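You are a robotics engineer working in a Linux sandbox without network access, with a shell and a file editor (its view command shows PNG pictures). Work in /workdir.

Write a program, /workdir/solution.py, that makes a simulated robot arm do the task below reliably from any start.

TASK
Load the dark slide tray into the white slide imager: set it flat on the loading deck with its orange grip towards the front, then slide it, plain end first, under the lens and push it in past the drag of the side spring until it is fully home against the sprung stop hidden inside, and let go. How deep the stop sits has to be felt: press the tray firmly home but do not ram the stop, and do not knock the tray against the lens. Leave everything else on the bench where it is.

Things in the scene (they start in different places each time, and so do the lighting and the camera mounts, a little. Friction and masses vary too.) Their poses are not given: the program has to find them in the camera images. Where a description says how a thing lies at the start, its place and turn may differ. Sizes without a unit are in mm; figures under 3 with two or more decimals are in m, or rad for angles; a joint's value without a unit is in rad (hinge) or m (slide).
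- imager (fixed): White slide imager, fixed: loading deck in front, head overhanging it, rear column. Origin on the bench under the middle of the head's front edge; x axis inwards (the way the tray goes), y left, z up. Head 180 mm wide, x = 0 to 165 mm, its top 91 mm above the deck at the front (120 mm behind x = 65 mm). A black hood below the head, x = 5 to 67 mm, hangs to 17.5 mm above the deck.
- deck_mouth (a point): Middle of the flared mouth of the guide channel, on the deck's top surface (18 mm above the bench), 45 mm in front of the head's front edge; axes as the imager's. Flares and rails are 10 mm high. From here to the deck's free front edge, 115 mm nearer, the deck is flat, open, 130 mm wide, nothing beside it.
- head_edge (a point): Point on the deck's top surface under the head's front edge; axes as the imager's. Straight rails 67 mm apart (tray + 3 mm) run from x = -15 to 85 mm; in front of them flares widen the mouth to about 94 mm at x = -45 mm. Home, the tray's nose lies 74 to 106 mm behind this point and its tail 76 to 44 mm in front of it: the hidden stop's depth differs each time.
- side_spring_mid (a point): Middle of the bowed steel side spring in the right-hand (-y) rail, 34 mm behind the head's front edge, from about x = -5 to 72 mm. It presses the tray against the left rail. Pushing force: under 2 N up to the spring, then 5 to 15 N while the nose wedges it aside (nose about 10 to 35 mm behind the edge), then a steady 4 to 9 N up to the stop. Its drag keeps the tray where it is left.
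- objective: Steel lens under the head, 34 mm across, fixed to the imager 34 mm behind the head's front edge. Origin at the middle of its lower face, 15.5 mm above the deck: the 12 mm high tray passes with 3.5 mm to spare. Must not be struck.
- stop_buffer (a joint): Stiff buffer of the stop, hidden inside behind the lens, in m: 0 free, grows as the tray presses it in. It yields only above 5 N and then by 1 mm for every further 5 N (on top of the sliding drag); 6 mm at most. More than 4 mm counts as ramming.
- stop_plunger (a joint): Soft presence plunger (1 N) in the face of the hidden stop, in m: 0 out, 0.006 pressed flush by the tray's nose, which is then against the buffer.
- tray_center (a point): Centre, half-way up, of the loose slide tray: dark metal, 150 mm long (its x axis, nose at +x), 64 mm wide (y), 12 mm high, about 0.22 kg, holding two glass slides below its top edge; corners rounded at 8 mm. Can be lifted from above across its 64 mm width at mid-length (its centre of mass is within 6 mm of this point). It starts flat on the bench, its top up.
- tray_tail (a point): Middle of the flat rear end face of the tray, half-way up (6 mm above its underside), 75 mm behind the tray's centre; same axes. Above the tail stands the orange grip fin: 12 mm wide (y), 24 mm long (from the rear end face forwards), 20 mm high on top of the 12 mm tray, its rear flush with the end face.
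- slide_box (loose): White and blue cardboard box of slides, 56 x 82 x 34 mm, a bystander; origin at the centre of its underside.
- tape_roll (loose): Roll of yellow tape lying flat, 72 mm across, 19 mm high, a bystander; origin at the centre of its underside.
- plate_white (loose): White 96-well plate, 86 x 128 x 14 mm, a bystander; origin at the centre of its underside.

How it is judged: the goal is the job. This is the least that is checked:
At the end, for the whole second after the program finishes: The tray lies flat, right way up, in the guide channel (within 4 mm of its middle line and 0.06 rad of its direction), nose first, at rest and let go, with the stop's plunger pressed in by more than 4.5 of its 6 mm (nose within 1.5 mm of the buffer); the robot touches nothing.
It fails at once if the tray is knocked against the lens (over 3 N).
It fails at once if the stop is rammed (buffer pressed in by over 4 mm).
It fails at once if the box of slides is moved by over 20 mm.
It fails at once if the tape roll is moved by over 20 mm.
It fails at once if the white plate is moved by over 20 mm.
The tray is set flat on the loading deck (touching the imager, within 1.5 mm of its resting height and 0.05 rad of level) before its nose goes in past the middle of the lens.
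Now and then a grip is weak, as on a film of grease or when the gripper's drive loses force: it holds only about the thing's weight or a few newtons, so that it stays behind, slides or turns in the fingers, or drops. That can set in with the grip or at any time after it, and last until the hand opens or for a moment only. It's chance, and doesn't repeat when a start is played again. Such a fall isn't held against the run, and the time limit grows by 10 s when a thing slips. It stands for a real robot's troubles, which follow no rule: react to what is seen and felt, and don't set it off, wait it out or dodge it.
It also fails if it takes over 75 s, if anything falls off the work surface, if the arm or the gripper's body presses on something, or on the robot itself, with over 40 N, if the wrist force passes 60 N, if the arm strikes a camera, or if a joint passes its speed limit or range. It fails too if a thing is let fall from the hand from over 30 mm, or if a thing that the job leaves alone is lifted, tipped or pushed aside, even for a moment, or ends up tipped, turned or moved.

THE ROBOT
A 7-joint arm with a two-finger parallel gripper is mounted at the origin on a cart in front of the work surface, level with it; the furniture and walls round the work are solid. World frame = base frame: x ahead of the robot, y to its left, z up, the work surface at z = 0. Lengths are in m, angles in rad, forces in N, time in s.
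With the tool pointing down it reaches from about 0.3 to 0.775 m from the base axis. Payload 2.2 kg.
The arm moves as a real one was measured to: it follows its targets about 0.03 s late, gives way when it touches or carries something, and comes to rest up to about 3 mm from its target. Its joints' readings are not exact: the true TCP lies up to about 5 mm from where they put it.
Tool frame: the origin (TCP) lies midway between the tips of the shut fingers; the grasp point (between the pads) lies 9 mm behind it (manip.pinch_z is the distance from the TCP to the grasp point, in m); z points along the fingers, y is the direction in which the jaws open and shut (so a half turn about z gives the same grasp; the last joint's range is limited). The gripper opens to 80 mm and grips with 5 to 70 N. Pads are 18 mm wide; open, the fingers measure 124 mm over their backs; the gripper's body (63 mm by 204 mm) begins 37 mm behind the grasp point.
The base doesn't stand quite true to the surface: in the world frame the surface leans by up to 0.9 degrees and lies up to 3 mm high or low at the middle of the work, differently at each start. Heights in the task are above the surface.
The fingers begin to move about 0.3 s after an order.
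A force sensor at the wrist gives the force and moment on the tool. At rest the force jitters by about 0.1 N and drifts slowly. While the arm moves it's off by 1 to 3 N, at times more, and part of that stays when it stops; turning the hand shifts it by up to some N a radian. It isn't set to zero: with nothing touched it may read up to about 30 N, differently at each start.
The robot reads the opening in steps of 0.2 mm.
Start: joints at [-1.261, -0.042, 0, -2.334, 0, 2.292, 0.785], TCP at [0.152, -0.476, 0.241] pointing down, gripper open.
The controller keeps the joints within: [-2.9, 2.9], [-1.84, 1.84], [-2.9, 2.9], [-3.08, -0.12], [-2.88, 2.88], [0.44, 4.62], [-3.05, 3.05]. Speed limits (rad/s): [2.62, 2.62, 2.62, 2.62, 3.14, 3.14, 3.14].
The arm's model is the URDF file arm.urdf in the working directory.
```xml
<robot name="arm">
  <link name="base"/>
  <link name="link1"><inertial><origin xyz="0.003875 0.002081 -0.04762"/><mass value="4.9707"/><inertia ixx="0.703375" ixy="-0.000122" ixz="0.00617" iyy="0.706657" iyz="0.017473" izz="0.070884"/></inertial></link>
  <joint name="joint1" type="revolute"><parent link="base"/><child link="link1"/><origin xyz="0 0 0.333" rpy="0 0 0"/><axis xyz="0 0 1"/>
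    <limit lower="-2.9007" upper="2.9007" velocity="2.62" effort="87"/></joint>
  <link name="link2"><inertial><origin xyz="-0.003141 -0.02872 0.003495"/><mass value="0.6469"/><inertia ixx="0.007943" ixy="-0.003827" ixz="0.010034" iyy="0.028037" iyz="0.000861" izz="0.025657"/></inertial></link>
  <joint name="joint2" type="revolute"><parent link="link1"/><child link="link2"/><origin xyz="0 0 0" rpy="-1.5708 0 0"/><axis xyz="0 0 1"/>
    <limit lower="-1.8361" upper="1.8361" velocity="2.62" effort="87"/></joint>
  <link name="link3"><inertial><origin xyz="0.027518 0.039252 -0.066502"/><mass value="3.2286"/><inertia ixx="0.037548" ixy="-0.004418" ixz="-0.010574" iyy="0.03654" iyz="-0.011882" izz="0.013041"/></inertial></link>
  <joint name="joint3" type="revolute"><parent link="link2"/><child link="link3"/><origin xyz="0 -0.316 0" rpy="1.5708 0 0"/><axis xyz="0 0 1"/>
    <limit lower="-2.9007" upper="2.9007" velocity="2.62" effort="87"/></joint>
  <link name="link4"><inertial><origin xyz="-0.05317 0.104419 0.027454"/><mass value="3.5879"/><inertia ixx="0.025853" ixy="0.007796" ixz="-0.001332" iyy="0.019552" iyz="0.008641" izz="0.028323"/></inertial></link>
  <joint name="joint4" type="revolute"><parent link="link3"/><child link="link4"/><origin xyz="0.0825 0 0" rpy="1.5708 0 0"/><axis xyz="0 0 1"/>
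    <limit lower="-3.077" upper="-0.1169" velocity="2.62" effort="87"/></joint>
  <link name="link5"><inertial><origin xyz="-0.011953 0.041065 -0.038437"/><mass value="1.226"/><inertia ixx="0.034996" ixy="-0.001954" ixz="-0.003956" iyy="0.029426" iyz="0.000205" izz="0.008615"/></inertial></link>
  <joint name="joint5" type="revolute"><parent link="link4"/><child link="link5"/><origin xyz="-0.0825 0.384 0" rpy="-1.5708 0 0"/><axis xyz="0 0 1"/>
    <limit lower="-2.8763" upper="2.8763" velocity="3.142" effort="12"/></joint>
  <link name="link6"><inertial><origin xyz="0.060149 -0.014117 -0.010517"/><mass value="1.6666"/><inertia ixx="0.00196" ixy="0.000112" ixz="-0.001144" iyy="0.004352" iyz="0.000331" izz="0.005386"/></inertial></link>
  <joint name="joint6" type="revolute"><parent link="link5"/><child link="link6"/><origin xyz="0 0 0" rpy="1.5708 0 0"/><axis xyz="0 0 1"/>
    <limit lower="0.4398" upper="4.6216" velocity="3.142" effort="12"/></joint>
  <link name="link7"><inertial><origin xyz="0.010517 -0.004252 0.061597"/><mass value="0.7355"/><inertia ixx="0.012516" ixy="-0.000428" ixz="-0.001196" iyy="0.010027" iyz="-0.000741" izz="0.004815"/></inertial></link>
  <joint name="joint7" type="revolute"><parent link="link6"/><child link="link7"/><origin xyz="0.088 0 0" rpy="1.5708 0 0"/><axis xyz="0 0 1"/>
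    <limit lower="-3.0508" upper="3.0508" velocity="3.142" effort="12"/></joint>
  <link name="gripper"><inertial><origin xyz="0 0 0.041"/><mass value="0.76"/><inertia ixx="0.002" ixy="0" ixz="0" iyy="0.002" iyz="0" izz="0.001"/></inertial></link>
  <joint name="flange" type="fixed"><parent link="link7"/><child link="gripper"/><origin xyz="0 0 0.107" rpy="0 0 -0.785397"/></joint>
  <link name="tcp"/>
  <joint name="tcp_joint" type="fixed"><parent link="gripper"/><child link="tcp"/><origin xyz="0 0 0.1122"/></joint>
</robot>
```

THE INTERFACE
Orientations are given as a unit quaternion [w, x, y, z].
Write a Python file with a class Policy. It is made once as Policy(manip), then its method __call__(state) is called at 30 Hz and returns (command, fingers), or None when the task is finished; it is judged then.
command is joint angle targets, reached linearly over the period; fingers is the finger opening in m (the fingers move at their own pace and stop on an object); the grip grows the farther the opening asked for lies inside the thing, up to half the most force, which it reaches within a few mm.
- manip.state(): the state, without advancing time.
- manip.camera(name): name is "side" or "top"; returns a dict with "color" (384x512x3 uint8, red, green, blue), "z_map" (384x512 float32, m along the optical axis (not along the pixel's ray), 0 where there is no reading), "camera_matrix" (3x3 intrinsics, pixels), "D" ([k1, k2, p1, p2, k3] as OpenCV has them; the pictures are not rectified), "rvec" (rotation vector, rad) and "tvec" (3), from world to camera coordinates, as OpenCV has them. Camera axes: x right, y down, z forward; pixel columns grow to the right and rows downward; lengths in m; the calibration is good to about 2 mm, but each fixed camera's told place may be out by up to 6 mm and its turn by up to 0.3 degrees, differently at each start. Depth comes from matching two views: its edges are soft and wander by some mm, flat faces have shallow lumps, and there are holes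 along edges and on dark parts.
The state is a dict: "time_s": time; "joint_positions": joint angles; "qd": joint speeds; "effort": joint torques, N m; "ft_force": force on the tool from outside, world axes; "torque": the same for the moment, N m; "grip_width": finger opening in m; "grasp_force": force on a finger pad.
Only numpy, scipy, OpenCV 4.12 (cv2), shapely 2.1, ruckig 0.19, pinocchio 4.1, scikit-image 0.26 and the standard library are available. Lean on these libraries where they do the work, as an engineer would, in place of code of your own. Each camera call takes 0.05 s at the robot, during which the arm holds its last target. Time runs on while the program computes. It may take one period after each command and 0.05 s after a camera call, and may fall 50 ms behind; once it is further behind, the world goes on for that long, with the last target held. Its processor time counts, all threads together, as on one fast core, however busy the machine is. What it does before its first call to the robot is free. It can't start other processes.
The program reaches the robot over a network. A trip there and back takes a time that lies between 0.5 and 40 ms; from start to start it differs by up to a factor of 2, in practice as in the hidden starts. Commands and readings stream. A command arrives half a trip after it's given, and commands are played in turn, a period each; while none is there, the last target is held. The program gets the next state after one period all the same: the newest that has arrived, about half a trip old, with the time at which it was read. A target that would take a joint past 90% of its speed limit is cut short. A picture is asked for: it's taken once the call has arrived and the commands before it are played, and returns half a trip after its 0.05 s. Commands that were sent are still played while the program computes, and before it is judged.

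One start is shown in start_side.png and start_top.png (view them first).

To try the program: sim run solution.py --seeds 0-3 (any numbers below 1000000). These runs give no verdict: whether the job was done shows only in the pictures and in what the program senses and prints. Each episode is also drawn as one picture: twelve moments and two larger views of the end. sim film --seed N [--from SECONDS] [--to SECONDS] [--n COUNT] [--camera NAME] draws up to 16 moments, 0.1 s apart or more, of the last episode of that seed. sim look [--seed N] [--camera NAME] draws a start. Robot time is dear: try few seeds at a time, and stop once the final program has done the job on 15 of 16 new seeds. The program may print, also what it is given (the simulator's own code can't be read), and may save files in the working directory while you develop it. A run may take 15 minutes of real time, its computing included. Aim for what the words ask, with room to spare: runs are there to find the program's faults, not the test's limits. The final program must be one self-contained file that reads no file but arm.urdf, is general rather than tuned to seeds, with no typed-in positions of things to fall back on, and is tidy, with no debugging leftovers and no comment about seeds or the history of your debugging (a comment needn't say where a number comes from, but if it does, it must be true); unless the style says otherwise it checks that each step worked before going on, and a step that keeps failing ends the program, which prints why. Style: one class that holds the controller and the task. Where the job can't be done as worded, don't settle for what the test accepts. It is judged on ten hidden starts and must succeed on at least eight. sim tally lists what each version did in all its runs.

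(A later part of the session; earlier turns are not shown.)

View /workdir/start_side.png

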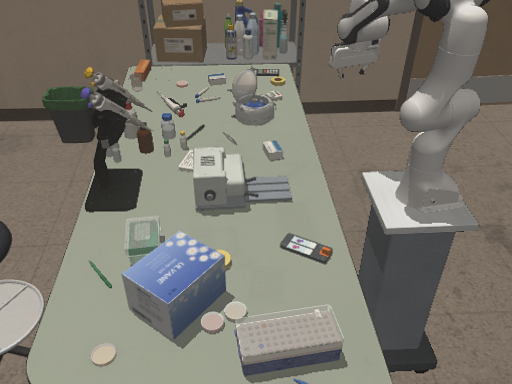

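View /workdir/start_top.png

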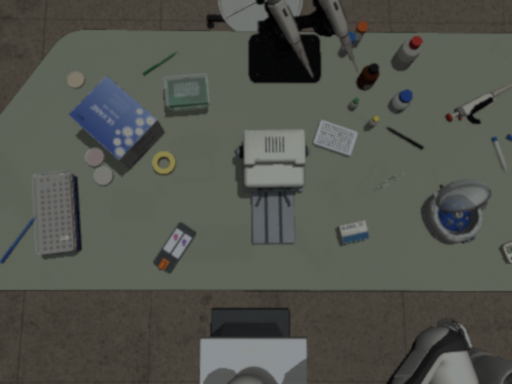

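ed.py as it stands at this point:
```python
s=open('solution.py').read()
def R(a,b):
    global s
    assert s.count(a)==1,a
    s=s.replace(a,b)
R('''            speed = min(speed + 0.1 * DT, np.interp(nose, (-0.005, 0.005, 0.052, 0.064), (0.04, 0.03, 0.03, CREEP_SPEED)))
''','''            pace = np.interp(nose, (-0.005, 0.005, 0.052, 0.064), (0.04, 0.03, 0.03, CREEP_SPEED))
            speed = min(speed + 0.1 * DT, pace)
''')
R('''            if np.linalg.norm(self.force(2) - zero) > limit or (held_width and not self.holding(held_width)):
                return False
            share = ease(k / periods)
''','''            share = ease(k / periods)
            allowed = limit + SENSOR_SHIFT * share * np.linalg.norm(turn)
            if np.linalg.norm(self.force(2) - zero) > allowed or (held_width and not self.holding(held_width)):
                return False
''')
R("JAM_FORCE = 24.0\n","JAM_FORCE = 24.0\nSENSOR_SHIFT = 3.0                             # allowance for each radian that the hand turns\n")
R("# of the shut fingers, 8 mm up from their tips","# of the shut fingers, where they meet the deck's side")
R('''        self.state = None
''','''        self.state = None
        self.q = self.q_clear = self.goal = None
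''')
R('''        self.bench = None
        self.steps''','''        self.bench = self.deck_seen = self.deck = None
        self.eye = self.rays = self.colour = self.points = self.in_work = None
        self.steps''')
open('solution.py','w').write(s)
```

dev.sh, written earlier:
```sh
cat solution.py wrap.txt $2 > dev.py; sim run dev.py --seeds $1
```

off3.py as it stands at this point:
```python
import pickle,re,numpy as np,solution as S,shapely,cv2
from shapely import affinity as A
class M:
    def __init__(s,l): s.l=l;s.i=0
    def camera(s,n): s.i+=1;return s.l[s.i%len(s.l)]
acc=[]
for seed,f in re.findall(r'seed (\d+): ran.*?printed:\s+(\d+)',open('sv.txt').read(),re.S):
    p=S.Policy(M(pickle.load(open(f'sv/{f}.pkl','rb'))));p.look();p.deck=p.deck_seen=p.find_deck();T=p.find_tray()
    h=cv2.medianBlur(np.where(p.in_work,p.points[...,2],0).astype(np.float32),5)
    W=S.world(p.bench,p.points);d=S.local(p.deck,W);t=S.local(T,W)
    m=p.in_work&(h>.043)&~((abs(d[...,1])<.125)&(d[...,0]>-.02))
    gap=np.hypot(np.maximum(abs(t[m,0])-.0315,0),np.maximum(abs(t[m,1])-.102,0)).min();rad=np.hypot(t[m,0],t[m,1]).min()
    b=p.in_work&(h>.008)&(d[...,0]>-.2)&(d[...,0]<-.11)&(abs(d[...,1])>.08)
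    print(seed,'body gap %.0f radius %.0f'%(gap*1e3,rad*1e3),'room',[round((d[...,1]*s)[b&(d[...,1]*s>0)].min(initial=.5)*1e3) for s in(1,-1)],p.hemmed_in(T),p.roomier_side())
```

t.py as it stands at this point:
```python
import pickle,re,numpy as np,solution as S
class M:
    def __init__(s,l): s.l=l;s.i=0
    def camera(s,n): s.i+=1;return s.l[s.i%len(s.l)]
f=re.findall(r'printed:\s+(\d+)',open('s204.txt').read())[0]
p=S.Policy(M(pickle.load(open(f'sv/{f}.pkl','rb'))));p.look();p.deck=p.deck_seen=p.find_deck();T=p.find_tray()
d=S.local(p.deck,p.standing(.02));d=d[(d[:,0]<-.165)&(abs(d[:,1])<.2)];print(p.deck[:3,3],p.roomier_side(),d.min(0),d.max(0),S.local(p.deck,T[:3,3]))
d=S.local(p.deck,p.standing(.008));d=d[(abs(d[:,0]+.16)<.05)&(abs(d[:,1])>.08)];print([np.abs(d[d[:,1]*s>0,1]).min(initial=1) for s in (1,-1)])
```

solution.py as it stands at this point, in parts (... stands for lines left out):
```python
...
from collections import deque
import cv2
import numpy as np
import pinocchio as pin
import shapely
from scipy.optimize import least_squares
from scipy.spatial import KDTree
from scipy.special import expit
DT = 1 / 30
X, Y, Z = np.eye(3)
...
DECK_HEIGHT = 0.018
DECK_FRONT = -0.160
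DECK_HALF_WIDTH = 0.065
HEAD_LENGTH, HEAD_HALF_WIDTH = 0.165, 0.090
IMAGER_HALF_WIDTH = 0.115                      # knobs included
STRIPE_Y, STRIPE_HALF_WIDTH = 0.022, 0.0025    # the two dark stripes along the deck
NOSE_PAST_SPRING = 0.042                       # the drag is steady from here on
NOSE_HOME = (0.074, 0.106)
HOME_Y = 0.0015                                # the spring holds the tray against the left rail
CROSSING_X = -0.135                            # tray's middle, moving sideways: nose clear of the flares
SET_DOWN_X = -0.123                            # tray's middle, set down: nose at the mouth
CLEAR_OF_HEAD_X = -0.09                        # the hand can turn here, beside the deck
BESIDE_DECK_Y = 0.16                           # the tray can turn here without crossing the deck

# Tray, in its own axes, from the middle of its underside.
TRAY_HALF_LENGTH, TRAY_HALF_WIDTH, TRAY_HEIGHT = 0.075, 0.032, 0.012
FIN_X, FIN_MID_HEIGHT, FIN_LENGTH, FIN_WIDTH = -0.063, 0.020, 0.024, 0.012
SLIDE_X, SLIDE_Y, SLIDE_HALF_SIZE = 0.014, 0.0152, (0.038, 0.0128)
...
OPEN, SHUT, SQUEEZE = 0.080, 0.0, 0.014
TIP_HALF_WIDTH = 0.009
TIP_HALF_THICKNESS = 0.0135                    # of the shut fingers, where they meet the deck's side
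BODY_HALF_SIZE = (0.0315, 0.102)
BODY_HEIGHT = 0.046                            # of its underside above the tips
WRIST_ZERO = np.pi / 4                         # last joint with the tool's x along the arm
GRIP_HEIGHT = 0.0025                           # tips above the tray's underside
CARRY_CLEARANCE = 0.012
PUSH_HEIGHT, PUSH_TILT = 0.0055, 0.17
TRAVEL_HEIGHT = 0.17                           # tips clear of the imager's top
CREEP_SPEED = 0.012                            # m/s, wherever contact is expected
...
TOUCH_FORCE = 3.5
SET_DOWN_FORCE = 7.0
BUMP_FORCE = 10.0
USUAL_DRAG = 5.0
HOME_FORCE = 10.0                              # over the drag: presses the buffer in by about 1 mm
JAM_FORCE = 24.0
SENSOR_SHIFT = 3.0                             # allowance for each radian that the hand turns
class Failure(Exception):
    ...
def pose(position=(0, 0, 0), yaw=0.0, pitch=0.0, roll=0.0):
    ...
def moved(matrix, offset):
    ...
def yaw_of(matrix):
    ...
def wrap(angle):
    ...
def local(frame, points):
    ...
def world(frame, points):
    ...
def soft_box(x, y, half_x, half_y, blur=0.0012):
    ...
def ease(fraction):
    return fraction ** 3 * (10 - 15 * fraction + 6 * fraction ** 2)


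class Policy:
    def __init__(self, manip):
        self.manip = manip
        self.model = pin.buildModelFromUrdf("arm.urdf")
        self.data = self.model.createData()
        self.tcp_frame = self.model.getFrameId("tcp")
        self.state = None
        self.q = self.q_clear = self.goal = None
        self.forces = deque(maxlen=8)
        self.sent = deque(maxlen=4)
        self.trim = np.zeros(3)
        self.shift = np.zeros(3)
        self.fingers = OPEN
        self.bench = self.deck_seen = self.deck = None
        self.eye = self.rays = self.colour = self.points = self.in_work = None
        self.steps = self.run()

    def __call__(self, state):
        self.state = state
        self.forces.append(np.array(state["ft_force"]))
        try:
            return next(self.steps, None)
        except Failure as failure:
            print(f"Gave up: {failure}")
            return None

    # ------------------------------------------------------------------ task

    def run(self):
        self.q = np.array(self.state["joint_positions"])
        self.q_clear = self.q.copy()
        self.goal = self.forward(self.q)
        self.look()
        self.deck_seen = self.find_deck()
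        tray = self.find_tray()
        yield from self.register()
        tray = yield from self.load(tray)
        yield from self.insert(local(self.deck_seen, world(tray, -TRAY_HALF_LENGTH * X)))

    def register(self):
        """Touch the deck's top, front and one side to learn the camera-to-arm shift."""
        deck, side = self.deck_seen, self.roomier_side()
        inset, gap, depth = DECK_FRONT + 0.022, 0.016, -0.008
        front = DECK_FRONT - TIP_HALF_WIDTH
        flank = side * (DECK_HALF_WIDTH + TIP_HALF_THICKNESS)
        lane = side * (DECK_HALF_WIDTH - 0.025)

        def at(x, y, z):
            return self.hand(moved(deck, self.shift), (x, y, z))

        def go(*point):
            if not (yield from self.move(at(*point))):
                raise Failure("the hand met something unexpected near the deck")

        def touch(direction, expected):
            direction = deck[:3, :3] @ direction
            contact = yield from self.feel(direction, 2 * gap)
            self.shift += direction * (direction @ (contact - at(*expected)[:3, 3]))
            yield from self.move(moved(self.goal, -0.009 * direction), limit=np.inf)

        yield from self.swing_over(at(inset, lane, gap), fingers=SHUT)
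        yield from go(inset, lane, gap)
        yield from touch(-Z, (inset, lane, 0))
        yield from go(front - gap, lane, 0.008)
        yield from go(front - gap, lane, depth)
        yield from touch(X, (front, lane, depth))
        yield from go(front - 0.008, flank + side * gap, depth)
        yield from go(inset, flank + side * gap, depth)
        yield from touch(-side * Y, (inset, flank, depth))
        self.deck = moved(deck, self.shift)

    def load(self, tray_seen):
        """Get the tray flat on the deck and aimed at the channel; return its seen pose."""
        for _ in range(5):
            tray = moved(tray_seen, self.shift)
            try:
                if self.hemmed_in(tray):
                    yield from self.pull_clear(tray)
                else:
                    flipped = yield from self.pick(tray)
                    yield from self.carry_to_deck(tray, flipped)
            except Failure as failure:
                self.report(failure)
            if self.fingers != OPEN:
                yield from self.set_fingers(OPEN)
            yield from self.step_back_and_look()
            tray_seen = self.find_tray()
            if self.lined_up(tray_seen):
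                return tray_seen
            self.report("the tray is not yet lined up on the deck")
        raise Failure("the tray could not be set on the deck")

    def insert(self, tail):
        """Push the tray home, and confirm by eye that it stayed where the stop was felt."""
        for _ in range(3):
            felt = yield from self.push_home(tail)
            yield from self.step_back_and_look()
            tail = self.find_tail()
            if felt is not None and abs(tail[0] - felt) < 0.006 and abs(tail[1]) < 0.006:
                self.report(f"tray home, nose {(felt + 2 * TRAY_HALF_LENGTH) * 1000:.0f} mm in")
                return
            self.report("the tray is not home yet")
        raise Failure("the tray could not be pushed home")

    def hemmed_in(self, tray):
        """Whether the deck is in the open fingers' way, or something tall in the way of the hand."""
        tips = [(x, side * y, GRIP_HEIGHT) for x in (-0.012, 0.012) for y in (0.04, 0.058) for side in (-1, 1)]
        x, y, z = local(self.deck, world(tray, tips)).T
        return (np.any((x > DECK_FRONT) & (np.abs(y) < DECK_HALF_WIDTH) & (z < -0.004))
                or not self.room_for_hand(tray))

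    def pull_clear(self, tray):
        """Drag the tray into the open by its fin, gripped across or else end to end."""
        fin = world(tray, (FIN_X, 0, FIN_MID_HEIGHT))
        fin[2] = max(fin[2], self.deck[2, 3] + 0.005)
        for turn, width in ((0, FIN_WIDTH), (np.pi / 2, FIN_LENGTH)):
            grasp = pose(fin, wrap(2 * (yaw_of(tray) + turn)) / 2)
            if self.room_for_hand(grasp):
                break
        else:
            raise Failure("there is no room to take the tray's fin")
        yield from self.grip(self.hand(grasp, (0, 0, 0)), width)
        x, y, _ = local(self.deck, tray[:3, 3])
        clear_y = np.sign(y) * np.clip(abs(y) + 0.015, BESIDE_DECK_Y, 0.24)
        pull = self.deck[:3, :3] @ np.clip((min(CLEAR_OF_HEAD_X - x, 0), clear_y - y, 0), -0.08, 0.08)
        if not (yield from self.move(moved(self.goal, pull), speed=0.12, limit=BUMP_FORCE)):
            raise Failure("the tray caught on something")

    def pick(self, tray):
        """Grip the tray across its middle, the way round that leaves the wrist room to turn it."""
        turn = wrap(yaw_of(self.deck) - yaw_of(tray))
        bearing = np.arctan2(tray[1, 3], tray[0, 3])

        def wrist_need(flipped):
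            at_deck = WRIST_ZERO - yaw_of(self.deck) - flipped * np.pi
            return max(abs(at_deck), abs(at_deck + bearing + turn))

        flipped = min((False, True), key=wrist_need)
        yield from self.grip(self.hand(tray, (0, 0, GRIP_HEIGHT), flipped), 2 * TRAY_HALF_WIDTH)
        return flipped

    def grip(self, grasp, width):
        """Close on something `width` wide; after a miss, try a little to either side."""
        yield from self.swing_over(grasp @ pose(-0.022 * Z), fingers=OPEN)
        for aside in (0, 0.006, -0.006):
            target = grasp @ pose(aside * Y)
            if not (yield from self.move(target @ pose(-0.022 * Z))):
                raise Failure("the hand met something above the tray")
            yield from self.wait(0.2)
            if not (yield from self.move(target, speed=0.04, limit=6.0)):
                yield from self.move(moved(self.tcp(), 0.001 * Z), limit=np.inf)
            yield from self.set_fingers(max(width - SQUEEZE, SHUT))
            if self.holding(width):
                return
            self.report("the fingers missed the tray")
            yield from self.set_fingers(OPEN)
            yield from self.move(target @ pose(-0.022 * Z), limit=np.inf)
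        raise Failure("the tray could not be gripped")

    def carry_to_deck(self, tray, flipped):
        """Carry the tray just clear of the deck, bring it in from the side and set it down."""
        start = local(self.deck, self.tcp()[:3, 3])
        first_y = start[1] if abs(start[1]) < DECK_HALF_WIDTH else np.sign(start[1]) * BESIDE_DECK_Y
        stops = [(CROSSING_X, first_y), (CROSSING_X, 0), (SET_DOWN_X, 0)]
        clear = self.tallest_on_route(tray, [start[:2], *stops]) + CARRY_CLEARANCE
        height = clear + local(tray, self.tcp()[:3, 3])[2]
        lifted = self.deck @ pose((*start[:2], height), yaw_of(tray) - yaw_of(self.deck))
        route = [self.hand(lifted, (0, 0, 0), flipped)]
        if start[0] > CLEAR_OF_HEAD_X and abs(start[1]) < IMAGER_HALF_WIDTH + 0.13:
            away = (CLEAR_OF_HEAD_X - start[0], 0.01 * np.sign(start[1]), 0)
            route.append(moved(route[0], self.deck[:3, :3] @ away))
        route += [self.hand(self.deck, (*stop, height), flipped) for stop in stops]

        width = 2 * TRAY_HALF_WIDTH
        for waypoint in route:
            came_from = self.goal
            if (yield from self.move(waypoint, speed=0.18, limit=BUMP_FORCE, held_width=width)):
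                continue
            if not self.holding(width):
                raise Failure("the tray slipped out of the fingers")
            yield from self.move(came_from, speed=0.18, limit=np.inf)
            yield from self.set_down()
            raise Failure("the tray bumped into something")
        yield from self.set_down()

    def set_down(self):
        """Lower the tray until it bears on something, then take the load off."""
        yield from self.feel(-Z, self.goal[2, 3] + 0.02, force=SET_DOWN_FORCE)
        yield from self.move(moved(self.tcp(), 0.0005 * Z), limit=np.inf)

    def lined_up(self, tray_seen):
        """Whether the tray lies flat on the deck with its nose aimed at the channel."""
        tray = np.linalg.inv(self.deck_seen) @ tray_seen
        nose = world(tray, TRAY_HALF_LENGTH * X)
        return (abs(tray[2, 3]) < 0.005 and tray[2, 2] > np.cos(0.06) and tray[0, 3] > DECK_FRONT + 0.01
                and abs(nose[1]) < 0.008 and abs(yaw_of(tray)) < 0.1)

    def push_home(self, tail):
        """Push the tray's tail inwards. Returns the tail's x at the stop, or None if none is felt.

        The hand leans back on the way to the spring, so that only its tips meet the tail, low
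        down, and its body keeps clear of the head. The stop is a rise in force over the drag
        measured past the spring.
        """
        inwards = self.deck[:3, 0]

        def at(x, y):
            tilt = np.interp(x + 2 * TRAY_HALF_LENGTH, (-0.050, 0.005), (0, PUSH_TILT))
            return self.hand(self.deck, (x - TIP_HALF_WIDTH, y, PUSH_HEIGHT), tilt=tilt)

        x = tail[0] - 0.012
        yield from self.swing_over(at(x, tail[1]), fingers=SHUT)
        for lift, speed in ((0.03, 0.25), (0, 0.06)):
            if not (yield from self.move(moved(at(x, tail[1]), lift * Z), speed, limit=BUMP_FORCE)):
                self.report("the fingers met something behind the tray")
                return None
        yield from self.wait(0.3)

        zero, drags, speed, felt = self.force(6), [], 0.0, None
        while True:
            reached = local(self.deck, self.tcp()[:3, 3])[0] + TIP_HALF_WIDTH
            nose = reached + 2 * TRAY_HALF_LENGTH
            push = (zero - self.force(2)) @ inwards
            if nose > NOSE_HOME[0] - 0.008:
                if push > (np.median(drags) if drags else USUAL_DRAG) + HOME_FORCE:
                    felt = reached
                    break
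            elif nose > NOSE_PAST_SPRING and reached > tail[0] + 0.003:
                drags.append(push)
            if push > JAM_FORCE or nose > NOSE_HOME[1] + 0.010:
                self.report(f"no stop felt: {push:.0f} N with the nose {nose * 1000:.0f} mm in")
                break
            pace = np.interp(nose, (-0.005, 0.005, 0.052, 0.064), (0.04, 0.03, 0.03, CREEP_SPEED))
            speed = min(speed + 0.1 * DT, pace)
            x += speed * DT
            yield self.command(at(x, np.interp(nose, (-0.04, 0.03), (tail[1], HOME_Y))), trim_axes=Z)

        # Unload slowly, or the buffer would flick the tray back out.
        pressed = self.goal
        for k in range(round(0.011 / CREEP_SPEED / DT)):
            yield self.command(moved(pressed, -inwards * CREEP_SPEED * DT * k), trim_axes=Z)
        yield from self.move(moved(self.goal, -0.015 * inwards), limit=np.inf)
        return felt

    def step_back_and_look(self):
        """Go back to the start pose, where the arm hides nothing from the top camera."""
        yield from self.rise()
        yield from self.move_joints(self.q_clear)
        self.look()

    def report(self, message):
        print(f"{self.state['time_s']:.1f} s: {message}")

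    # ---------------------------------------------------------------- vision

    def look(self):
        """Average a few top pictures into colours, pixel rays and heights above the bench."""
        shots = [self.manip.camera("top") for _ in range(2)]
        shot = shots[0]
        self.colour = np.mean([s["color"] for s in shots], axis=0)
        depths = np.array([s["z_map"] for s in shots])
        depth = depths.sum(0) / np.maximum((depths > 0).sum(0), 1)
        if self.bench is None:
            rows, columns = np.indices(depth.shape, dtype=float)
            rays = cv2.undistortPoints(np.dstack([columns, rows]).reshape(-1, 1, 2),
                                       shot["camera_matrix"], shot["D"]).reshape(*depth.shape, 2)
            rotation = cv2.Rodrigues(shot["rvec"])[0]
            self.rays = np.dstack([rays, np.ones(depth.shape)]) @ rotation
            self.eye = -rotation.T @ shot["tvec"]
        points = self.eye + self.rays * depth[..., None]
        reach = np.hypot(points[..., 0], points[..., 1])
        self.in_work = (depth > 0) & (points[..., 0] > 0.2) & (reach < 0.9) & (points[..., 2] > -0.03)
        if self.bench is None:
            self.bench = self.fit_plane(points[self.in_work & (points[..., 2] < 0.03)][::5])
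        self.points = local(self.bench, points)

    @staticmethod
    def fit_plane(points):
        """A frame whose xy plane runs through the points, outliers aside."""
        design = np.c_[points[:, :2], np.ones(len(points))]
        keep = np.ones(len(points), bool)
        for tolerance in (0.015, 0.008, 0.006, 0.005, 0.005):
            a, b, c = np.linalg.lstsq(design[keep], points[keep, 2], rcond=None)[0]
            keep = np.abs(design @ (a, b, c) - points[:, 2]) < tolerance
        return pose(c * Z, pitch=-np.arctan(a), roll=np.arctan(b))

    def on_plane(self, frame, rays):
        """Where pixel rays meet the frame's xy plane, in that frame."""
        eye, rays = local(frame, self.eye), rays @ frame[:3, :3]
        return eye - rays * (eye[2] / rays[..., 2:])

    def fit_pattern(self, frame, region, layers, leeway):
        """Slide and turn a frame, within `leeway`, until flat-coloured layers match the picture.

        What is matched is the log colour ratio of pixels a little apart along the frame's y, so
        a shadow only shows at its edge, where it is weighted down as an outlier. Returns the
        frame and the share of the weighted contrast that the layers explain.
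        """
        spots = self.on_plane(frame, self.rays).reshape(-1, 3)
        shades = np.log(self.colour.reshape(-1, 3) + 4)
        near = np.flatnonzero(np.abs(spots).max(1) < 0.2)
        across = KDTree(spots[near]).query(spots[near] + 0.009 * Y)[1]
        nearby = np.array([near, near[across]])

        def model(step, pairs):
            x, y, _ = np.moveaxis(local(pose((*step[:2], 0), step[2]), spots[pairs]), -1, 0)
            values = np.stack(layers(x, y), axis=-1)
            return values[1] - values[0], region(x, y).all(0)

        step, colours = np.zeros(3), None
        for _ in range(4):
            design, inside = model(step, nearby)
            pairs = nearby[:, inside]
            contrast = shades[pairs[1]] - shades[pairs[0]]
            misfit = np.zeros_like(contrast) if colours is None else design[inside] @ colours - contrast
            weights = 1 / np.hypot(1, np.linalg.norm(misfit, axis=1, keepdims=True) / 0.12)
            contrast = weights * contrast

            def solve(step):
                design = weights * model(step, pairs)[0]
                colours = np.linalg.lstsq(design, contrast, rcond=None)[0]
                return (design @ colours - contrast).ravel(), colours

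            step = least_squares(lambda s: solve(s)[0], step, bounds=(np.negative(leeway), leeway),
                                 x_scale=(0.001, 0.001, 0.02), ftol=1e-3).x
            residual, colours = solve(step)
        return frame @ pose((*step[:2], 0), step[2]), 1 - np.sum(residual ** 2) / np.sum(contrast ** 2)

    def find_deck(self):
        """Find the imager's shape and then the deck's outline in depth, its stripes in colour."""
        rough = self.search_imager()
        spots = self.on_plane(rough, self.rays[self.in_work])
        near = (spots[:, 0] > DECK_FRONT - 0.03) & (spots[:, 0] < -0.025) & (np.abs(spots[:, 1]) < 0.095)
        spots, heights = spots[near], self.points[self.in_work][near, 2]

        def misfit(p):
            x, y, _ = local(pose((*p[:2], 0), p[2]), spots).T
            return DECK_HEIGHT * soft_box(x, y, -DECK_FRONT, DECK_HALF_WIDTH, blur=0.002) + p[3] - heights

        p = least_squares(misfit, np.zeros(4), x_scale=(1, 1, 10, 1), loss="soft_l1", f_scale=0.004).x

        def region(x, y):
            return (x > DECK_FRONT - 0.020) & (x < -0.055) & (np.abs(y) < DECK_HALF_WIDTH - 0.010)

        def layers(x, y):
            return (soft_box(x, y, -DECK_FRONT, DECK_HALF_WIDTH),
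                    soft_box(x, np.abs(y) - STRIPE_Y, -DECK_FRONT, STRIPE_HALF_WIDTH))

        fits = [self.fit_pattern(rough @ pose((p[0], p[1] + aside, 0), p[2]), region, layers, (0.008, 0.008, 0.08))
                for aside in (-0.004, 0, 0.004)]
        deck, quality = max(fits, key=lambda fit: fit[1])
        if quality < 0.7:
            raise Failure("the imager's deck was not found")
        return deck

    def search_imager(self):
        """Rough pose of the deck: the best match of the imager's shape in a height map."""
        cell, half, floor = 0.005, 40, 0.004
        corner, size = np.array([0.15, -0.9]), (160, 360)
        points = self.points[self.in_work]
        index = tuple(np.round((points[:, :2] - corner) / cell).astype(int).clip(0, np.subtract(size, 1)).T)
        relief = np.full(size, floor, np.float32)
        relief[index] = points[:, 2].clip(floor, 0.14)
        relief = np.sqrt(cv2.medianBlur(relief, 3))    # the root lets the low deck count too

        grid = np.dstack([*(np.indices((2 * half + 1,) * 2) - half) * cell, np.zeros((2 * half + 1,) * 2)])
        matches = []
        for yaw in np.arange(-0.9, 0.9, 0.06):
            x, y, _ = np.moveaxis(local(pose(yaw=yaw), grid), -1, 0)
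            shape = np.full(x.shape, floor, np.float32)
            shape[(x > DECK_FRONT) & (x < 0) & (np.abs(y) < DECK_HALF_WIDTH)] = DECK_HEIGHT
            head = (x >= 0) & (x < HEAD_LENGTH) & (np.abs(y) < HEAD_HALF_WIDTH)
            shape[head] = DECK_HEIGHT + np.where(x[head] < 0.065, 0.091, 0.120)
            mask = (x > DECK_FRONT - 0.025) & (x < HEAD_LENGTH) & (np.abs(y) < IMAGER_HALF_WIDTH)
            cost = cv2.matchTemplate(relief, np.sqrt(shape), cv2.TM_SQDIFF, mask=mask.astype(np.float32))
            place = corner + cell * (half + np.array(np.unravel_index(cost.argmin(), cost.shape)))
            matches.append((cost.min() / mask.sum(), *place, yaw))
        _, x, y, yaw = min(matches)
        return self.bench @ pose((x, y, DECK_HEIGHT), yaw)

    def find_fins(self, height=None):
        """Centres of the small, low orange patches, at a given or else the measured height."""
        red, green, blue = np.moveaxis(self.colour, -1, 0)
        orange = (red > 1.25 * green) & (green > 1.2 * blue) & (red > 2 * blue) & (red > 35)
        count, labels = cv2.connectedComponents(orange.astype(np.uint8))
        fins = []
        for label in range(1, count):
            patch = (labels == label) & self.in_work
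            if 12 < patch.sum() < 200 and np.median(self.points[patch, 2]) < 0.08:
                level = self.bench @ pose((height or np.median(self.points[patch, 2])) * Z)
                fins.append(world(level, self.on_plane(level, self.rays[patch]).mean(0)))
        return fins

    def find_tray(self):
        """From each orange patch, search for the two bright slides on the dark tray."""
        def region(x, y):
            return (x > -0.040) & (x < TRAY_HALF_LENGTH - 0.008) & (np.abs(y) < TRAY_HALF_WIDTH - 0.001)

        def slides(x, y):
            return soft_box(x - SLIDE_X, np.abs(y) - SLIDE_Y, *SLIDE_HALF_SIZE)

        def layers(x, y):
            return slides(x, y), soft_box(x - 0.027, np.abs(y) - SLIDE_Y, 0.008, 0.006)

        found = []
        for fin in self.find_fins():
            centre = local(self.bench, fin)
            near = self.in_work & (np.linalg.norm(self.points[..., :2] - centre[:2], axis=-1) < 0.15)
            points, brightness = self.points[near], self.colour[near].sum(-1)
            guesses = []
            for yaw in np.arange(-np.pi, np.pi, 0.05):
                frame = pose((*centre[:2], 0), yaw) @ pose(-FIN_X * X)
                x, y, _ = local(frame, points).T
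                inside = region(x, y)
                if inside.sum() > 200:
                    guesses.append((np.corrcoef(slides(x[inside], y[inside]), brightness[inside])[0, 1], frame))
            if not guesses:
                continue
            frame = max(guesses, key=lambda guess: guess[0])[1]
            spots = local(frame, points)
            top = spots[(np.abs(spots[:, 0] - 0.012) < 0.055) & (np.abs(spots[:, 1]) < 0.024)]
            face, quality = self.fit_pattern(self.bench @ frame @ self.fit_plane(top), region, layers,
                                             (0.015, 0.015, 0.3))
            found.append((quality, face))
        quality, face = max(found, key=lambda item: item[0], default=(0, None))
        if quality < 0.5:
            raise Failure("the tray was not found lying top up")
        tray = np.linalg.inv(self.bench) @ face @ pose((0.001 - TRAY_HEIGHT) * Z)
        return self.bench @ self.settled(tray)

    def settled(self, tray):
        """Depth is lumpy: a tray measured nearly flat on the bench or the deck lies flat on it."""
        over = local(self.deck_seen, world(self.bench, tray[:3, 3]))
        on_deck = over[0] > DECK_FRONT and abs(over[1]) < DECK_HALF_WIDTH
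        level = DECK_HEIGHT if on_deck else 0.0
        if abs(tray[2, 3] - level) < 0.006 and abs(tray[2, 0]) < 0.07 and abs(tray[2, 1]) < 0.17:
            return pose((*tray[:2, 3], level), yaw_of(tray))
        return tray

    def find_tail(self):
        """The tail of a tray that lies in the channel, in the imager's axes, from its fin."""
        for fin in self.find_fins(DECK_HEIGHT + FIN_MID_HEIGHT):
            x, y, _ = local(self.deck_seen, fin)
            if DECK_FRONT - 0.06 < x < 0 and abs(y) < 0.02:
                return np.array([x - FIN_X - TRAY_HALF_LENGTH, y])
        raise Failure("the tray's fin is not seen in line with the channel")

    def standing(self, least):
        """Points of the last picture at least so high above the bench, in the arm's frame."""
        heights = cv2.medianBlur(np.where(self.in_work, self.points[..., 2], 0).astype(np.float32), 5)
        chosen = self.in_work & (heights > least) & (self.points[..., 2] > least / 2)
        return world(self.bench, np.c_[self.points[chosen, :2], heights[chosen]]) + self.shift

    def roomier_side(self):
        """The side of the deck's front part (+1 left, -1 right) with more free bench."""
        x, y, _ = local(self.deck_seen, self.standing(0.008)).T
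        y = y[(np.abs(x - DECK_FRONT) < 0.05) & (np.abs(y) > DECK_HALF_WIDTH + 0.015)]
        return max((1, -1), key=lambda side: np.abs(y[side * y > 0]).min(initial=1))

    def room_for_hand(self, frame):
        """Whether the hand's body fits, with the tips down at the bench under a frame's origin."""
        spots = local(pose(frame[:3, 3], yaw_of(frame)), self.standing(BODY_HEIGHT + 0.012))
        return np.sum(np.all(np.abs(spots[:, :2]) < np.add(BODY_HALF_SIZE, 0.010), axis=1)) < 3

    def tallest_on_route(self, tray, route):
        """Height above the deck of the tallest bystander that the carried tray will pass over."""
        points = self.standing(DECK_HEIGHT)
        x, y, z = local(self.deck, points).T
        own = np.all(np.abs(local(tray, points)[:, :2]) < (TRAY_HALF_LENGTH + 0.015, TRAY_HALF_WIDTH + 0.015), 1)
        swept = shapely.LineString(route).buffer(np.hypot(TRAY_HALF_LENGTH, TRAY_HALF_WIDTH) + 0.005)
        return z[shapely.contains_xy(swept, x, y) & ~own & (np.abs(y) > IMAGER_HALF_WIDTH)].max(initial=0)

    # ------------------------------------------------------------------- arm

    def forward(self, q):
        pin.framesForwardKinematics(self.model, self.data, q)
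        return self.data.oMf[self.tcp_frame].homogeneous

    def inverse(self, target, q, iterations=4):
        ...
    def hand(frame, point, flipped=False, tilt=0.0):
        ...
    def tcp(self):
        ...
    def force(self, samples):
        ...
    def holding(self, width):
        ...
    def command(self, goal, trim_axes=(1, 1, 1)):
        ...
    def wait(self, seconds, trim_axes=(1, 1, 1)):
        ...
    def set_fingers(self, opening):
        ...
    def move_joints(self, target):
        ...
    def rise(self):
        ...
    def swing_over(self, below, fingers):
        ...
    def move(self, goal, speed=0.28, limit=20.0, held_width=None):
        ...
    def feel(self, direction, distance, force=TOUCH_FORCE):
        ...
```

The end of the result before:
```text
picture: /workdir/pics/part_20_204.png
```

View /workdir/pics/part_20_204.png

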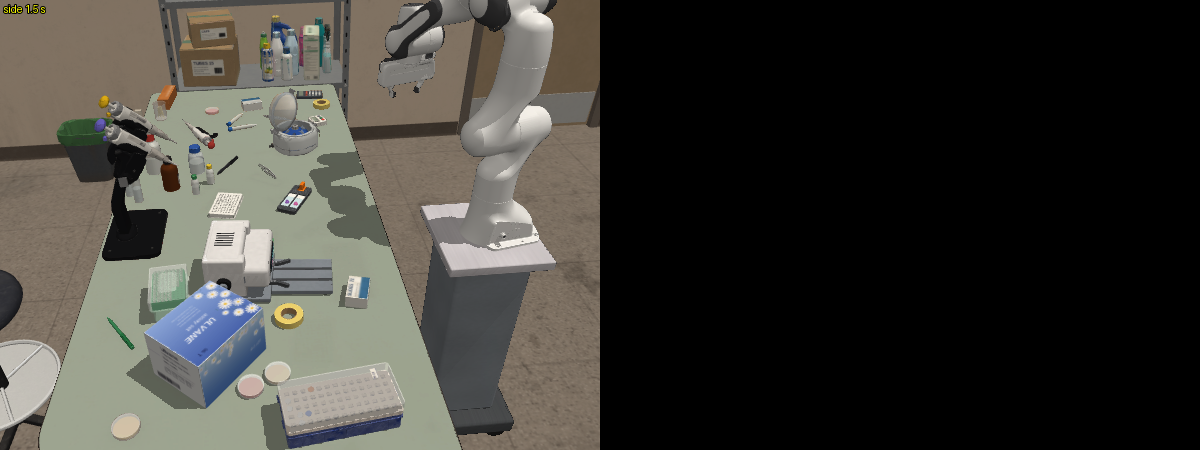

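```bash
cd /workdir; cat > ed.py <<'E'
s=open('solution.py').read()
def R(a,b):
    global s
    assert s.count(a)==1,a
    s=s.replace(a,b)
a=s.index('    def roomier_side(');b=s.index('    def room_for_hand(')
s=s[:a]+'''    def bystanders(self, least, tray=None):
        """Standing points that belong neither to the imager nor to the tray, in the imager's axes."""
        margin = 0.015
        points = self.standing(least)
        if tray is not None:
            outside = np.abs(local(tray, points)[:, :2]) > (TRAY_HALF_LENGTH + margin, TRAY_HALF_WIDTH + margin)
            points = points[outside.any(1)]
        points = local(self.deck, points)
        x, y, _ = points.T
        half_width = np.where(x > -2 * margin, IMAGER_HALF_WIDTH, DECK_HALF_WIDTH + margin)
        return points[(x < DECK_FRONT - margin) | (np.abs(y) > half_width)]

    def roomier_side(self):
        """The side (+1 left, -1 right) with more free bench round the deck's front corner."""
        points = self.bystanders(0.010)[:, :2]
        return max((1, -1), key=lambda side: np.linalg.norm(
            points - (DECK_FRONT, side * DECK_HALF_WIDTH), axis=1).min(initial=1))

'''+s[b:]
a=s.index('    def tallest_on_route(');b=s.index('    # ------------------------------------------------------------------- arm')
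s=s[:a]+s[b:]
a=s.index('    def carry_to_deck(');b=s.index('        width = 2 * TRAY_HALF_WIDTH\n        for waypoint')
s=s[:a]+'''    def plan_carry(self, tray, flipped):
        """Hand poses that bring the tray in from the side, just clear of the deck and of bystanders."""
        start = local(self.deck, self.tcp()[:3, 3])
        x, y, z = self.bystanders(DECK_HEIGHT, tray).T

        # Leave room for the fingers between the tail and anything in front of the deck.
        in_lane = (x < DECK_FRONT) & (np.abs(y) < TRAY_HALF_WIDTH + 0.010)
        set_down_x = np.clip(x[in_lane].max(initial=-1) + TRAY_HALF_LENGTH + 0.035, *SET_DOWN_X)
        first_y = start[1] if abs(start[1]) < DECK_HALF_WIDTH else np.sign(start[1]) * BESIDE_DECK_Y
        stops = [(CROSSING_X, first_y), (CROSSING_X, 0), (set_down_x, 0)]

        swept = shapely.LineString([start[:2], *stops]).buffer(np.hypot(TRAY_HALF_LENGTH, TRAY_HALF_WIDTH) + 0.005)
        tallest = z[shapely.contains_xy(swept, x, y)].max(initial=0)
        height = tallest + CARRY_CLEARANCE + local(tray, self.tcp()[:3, 3])[2]
        lifted = self.deck @ pose((*start[:2], height), yaw_of(tray) - yaw_of(self.deck))
        route = [self.hand(lifted, (0, 0, 0), flipped)]
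        if start[0] > CLEAR_OF_HEAD_X and abs(start[1]) < IMAGER_HALF_WIDTH + 0.13:
            away = (CLEAR_OF_HEAD_X - start[0], 0.01 * np.sign(start[1]), 0)
            route.append(moved(route[0], self.deck[:3, :3] @ away))
        return route + [self.hand(self.deck, (*stop, height), flipped) for stop in stops]

    def carry(self, route):
        """Carry the tray along a route and set it down; after a bump, back off and set it down."""
'''+s[b:]
R("yield from self.carry_to_deck(tray, flipped)","yield from self.carry(self.plan_carry(tray, flipped))")
R("SET_DOWN_X = -0.123                            # tray's middle, set down: nose at the mouth","SET_DOWN_X = (-0.123, -0.103)                  # tray's middle, set down: nose at the mouth or just inside")
R("self.bench = self.deck_seen = self.deck = None","self.bench = self.deck_seen = None")
R("        self.deck = moved(deck, self.shift)\n","")
R("        deck, side = self.deck_seen, self.roomier_side()\n","        side = self.roomier_side()\n")
R("self.hand(moved(deck, self.shift), (x, y, z))","self.hand(self.deck, (x, y, z))")
R("direction = deck[:3, :3] @ direction","direction = self.deck[:3, :3] @ direction")
R('''    # ------------------------------------------------------------------ task
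''','''    @property
    def deck(self):
        """The imager's axes, at the deck's top under the head's front edge, in the arm's frame."""
        return moved(self.deck_seen, self.shift)

    # ------------------------------------------------------------------ task
''')
R("x = tail[0] - 0.012","x = tail[0] - 0.009")
open('solution.py','w').write(s)
w=open('wrap.txt').read();w=w[:w.index('    def tallest_on_route')]
w+='''    def plan_carry(s,*a):
        r=super().plan_carry(*a);print('  route end',(local(s.deck,r[-1][:3,3])*1e3).round(1));return r
'''
open('wrap.txt','w').write(w)
E
python3 ed.py; awk 'length>120' solution.py; cat > off4.py <<'E'
import pickle,re,numpy as np,solution as S
class M:
    def __init__(s,l): s.l=l;s.i=0
    def camera(s,n): s.i+=1;return s.l[s.i%len(s.l)]
for seed,f in re.findall(r'seed (\d+): ran.*?printed:\s+(\d+)',open('sv.txt').read()+open('s204.txt').read(),re.S):
    p=S.Policy(M(pickle.load(open(f'sv/{f}.pkl','rb'))));p.look();p.deck_seen=p.find_deck();T=p.find_tray();p.tcp=lambda:p.hand(T,(0,0,.0025))
    print(seed,p.roomier_side(),(S.local(p.deck,p.plan_carry(T,False)[-1][:3,3])*1e3).round(1),end=' | ')
E
OMP_NUM_THREADS=1 OPENBLAS_NUM_THREADS=1 python3 off4.py; echo; sh dev.sh 204; sim tally | tail -1
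```

```text
100 -1 [-123.    -0.    14.5] | 101 -1 [-123.     0.    14.5] | 102 -1 [-123.     0.    14.5] | 103 1 [-123.    -0.    14.5] | 104 -1 [-123.    -0.    14.5] | 105 -1 [-123.    -0.    14.5] | 106 1 [-123.     0.    14.5] | 107 1 [-123.    -0.    14.5] | 108 1 [-123.     0.    14.5] | 109 1 [-123.     0.    14.5] | 110 -1 [-123.    -0.    14.5] | 111 1 [-123.    -0.    14.5] | 112 1 [-123.    -0.    14.5] | 113 1 [-123.    -0.    14.5] | 114 -1 [-123.     0.    14.5] | 115 1 [-123.     0.    14.5] | 116 1 [-123.    -0.    14.5] | 117 1 [-123.    -0.    14.5] | 118 -1 [-123.    -0.    14.5] | 119 -1 [-123.     0.    14.5] | 120 1 [-123.    -0.    14.5] | 121 1 [-123.     0.    14.5] | 122 1 [-123.     0.    14.5] | 123 1 [-123.     0.    14.5] | 124 1 [-123.     0.    14.5] | 125 1 [-123.    -0.    14.5] | 126 1 [-123.    -0.    14.5] | 127 1 [-123.     0.    14.5] | 128 1 [-123.    -0.    14.5] | 129 -1 [-123.    -0.    14.5] | 130 1 [-123.     0.    14.5] | 131 -1 [-123.    -0.    14.5] | 132 -1 [-123.    -0.    14.5] | 133 1 [-123.     0.    14.5] | 134 1 [-123.    -0.    14.5] | 135 1 [-123.     0.    14.5] | 204 -1 [-103.    -0.    31.3] | 
seed 204: ran (45.57 s, 0.54 s of it while the program computed)
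  peaks (forces smoothed over 0.04 s; joint_speed as a share of its limit): {'wrist_N': 13.86, 'joint_speed': 0.62}
  printed:
      t=0.0 tray in deck [ -52.4 -383.6  -18. ] [0.    0.    1.184]
      route end [-103.     0.    31.5]
      t=30.6 tray in deck [-99.4  -1.1   0. ] [ 0.    0.   -0.01]
      seen nose 75.8 y 0.4
    44.1 s: tray home, nose 76 mm in
      log 17 shift [-8.2  6.4  4.6]
seed 204 drawn, picture: /workdir/pics/film_79_204.png
1 run
The program as it stands hasn't run.
```

```bash
cd /workdir; sed -i "s/'carry_to_deck' in names/'carry' in names/" drop.txt; (cat drop.txt; echo DROP_Y=0.145) > d1.txt; sh dev.sh 3 d1.txt; sim tally | tail -4
```

```text
seed 3: ran (56.27 s, 0.6 s of it while the program computed)
  peaks (forces smoothed over 0.04 s; joint_speed as a share of its limit): {'wrist_N': 16.57, 'joint_speed': 0.74}
  printed:
      t=0.0 tray in deck [-95.5 219.6 -18. ] [-0.     0.     2.416]
      route end [-123.    -0.    10.5]
      forced drop
    24.0 s: the tray slipped out of the fingers
      t=27.4 tray in deck [-134.3   90.    -8. ] [-0.325  0.018  0.007]
    27.4 s: the tray is not yet lined up on the deck
      route end [-123.    -0.    15.2]
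      t=41.1 tray in deck [-122.7   -0.9   -0. ] [ 0.     0.    -0.018]
      seen nose 77.1 y 1.8
    54.8 s: tray home, nose 79 mm in
      log 18 shift [-1.1  7.6 -8.6]
seed 3 drawn, picture: /workdir/pics/film_80_3.png
1 run
version 12, solution.py: 16 runs, on seeds 200-215; peak wrist force 17 N, highest fall 0 mm, largest shift of a thing to be left alone 5 mm
version 13, dev.py: 1 runs, on seeds 204; peak wrist force 14 N, highest fall 0 mm, largest shift of a thing to be left alone 0 mm
version 14, dev.py: 1 runs, on seeds 3; peak wrist force 17 N, highest fall 3 mm, largest shift of a thing to be left alone 0 mm
The program as it stands hasn't run.
```

```bash
cd /workdir; (sim run solution.py --seeds 300-307; sim run solution.py --seeds 308-315) | grep -v drawn; python3 - <<'E'
import cv2,glob,numpy as np
ims=[]
for s in range(300,316):
    im=cv2.imread(glob.glob(f'pics/film_*_{s}.png')[0])[675:1125,:600][70:345,90:490].copy();cv2.putText(im,str(s),(5,18),0,.6,(0,255,255),2);ims.append(im)
cv2.imwrite('a.png',np.vstack([np.hstack(ims[i:i+4]) for i in range(0,16,4)]))
E
sim tally | tail -1
```

View /workdir/a.png

```text
seed 300: ran (44.06 s, 0.54 s of it while the program computed)
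  peaks (forces smoothed over 0.04 s; joint_speed as a share of its limit): {'wrist_N': 14.37, 'joint_speed': 0.63}
  printed:
    42.6 s: tray home, nose 101 mm in
seed 301: ran (44.86 s, 0.52 s of it while the program computed)
  peaks (forces smoothed over 0.04 s; joint_speed as a share of its limit): {'wrist_N': 14.5, 'joint_speed': 0.63}
  printed:
    43.4 s: tray home, nose 105 mm in
seed 302: ran (28.48 s, 0.44 s of it while the program computed)
  peaks (forces smoothed over 0.04 s; joint_speed as a share of its limit): {'wrist_N': 6.81, 'joint_speed': 0.65}
  printed:
    Gave up: the tray was not found lying top up
seed 303: ran (46.98 s, 0.88 s of it while the program computed)
  peaks (forces smoothed over 0.04 s; joint_speed as a share of its limit): {'wrist_N': 16.31, 'joint_speed': 0.62}
  printed:
    45.5 s: tray home, nose 102 mm in
seed 304: ran (42.34 s, 0.57 s of it while the program computed)
  peaks (forces smoothed over 0.04 s; joint_speed as a share of its limit): {'wrist_N': 14.39, 'joint_speed': 0.63}
  printed:
    40.9 s: tray home, nose 83 mm in
seed 305: ran (44.04 s, 0.56 s of it while the program computed)
  peaks (forces smoothed over 0.04 s; joint_speed as a share of its limit): {'wrist_N': 14.51, 'joint_speed': 0.65}
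  printed:
    42.6 s: tray home, nose 78 mm in
seed 306: ran (44.66 s, 0.83 s of it while the program computed)
  peaks (forces smoothed over 0.04 s; joint_speed as a share of its limit): {'wrist_N': 14.46, 'joint_speed': 0.62}
  printed:
    43.2 s: tray home, nose 108 mm in
seed 307: ran (44.63 s, 0.72 s of it while the program computed)
  peaks (forces smoothed over 0.04 s; joint_speed as a share of its limit): {'wrist_N': 13.57, 'joint_speed': 0.62}
  printed:
    43.2 s: tray home, nose 83 mm in
8 run
seed 308: ran (44.19 s, 0.44 s of it while the program computed)
  peaks (forces smoothed over 0.04 s; joint_speed as a share of its limit): {'wrist_N': 15.45, 'joint_speed': 0.63}
  printed:
    42.7 s: tray home, nose 84 mm in
seed 309: ran (42.13 s, 1.12 s of it while the program computed)
  peaks (forces smoothed over 0.04 s; joint_speed as a share of its limit): {'wrist_N': 14.54, 'joint_speed': 0.68}
  printed:
    40.6 s: tray home, nose 84 mm in
seed 310: ran (46.04 s, 0.97 s of it while the program computed)
  peaks (forces smoothed over 0.04 s; joint_speed as a share of its limit): {'wrist_N': 15.13, 'joint_speed': 0.62}
  printed:
    44.6 s: tray home, nose 84 mm in
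seed 311: ran (43.58 s, 0.5 s of it while the program computed)
  peaks (forces smoothed over 0.04 s; joint_speed as a share of its limit): {'wrist_N': 14.64, 'joint_speed': 0.62}
  printed:
    42.1 s: tray home, nose 80 mm in
seed 312: ran (47.43 s, 0.64 s of it while the program computed)
  peaks (forces smoothed over 0.04 s; joint_speed as a share of its limit): {'wrist_N': 14.95, 'joint_speed': 0.63}
  printed:
    45.9 s: tray home, nose 94 mm in
seed 313: ran (45.21 s, 0.49 s of it while the program computed)
  peaks (forces smoothed over 0.04 s; joint_speed as a share of its limit): {'wrist_N': 13.87, 'joint_speed': 0.62}
  printed:
    43.7 s: tray home, nose 96 mm in
seed 314: ran (43.75 s, 0.99 s of it while the program computed)
  peaks (forces smoothed over 0.04 s; joint_speed as a share of its limit): {'wrist_N': 15.66, 'joint_speed': 0.68}
  printed:
    42.3 s: tray home, nose 80 mm in
seed 315: ran (46.15 s, 0.94 s of it while the program computed)
  peaks (forces smoothed over 0.04 s; joint_speed as a share of its limit): {'wrist_N': 14.8, 'joint_speed': 0.63}
  printed:
    44.7 s: tray home, nose 108 mm in
8 run
version 15, solution.py as it stands: 16 runs, on seeds 300-315; peak wrist force 16 N, highest fall 0 mm, largest shift of a thing to be left alone 0 mm
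```

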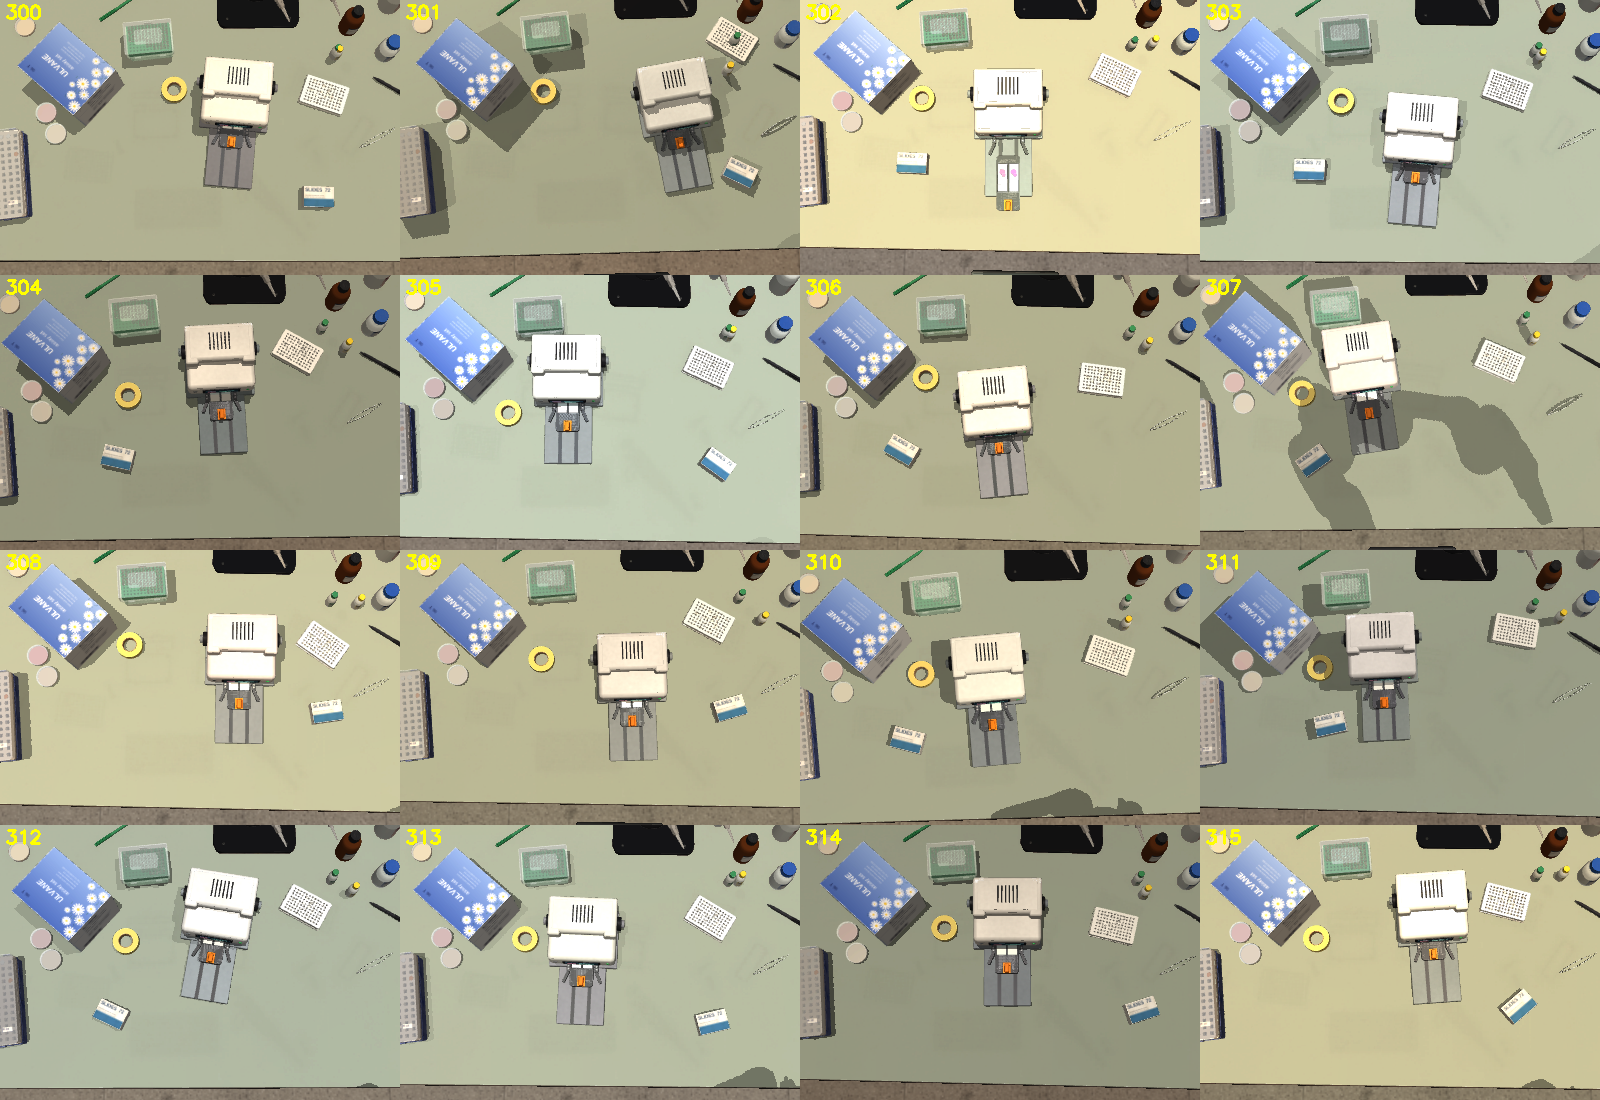

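```bash
cd /workdir; python3 - <<'E'
import cv2,numpy as np
im=cv2.imread('a.png').astype(float)
for n,(x,y) in(('302',(1008,205)),('300',(231,141))):
    p=im[y-4:y+5,x-3:x+4].reshape(-1,3)[:,::-1];print(n,np.median(p,0),'share with red>1.25*green',(p[:,0]>1.25*p[:,1]).mean().round(2))
E
mkdir -p /tmp/dev && mv cap*.py dev*.py dev.sh d1.txt d2.txt drop.txt wrap.txt ed.py off*.py old.py pl.py push.py sig.py t.py v.py v2.py sv sv.txt s204.txt data [abc].png f1*.png /tmp/dev/; rm -rf __pycache__; ls; grep -nE "seed|dbg|open\(" solution.py; sim tally | tail -1
```

```text
302 [255. 178.  56.] share with red>1.25*green 0.57
300 [255. 143.  36.] share with red>1.25*green 1.0
arm.urdf
pics
solution.py
start_side.png
start_top.png
671:        seed = self.q_clear.copy()
672:        seed[0] = np.arctan2(goal[1, 3], goal[0, 3])
673:        seed[6] = wrap(WRIST_ZERO + seed[0] - yaw_of(goal))
674:        target = self.inverse(moved(goal, self.trim), seed, iterations=30)
version 15, solution.py as it stands: 16 runs, on seeds 300-315; peak wrist force 16 N, highest fall 0 mm, largest shift of a thing to be left alone 0 mm
```

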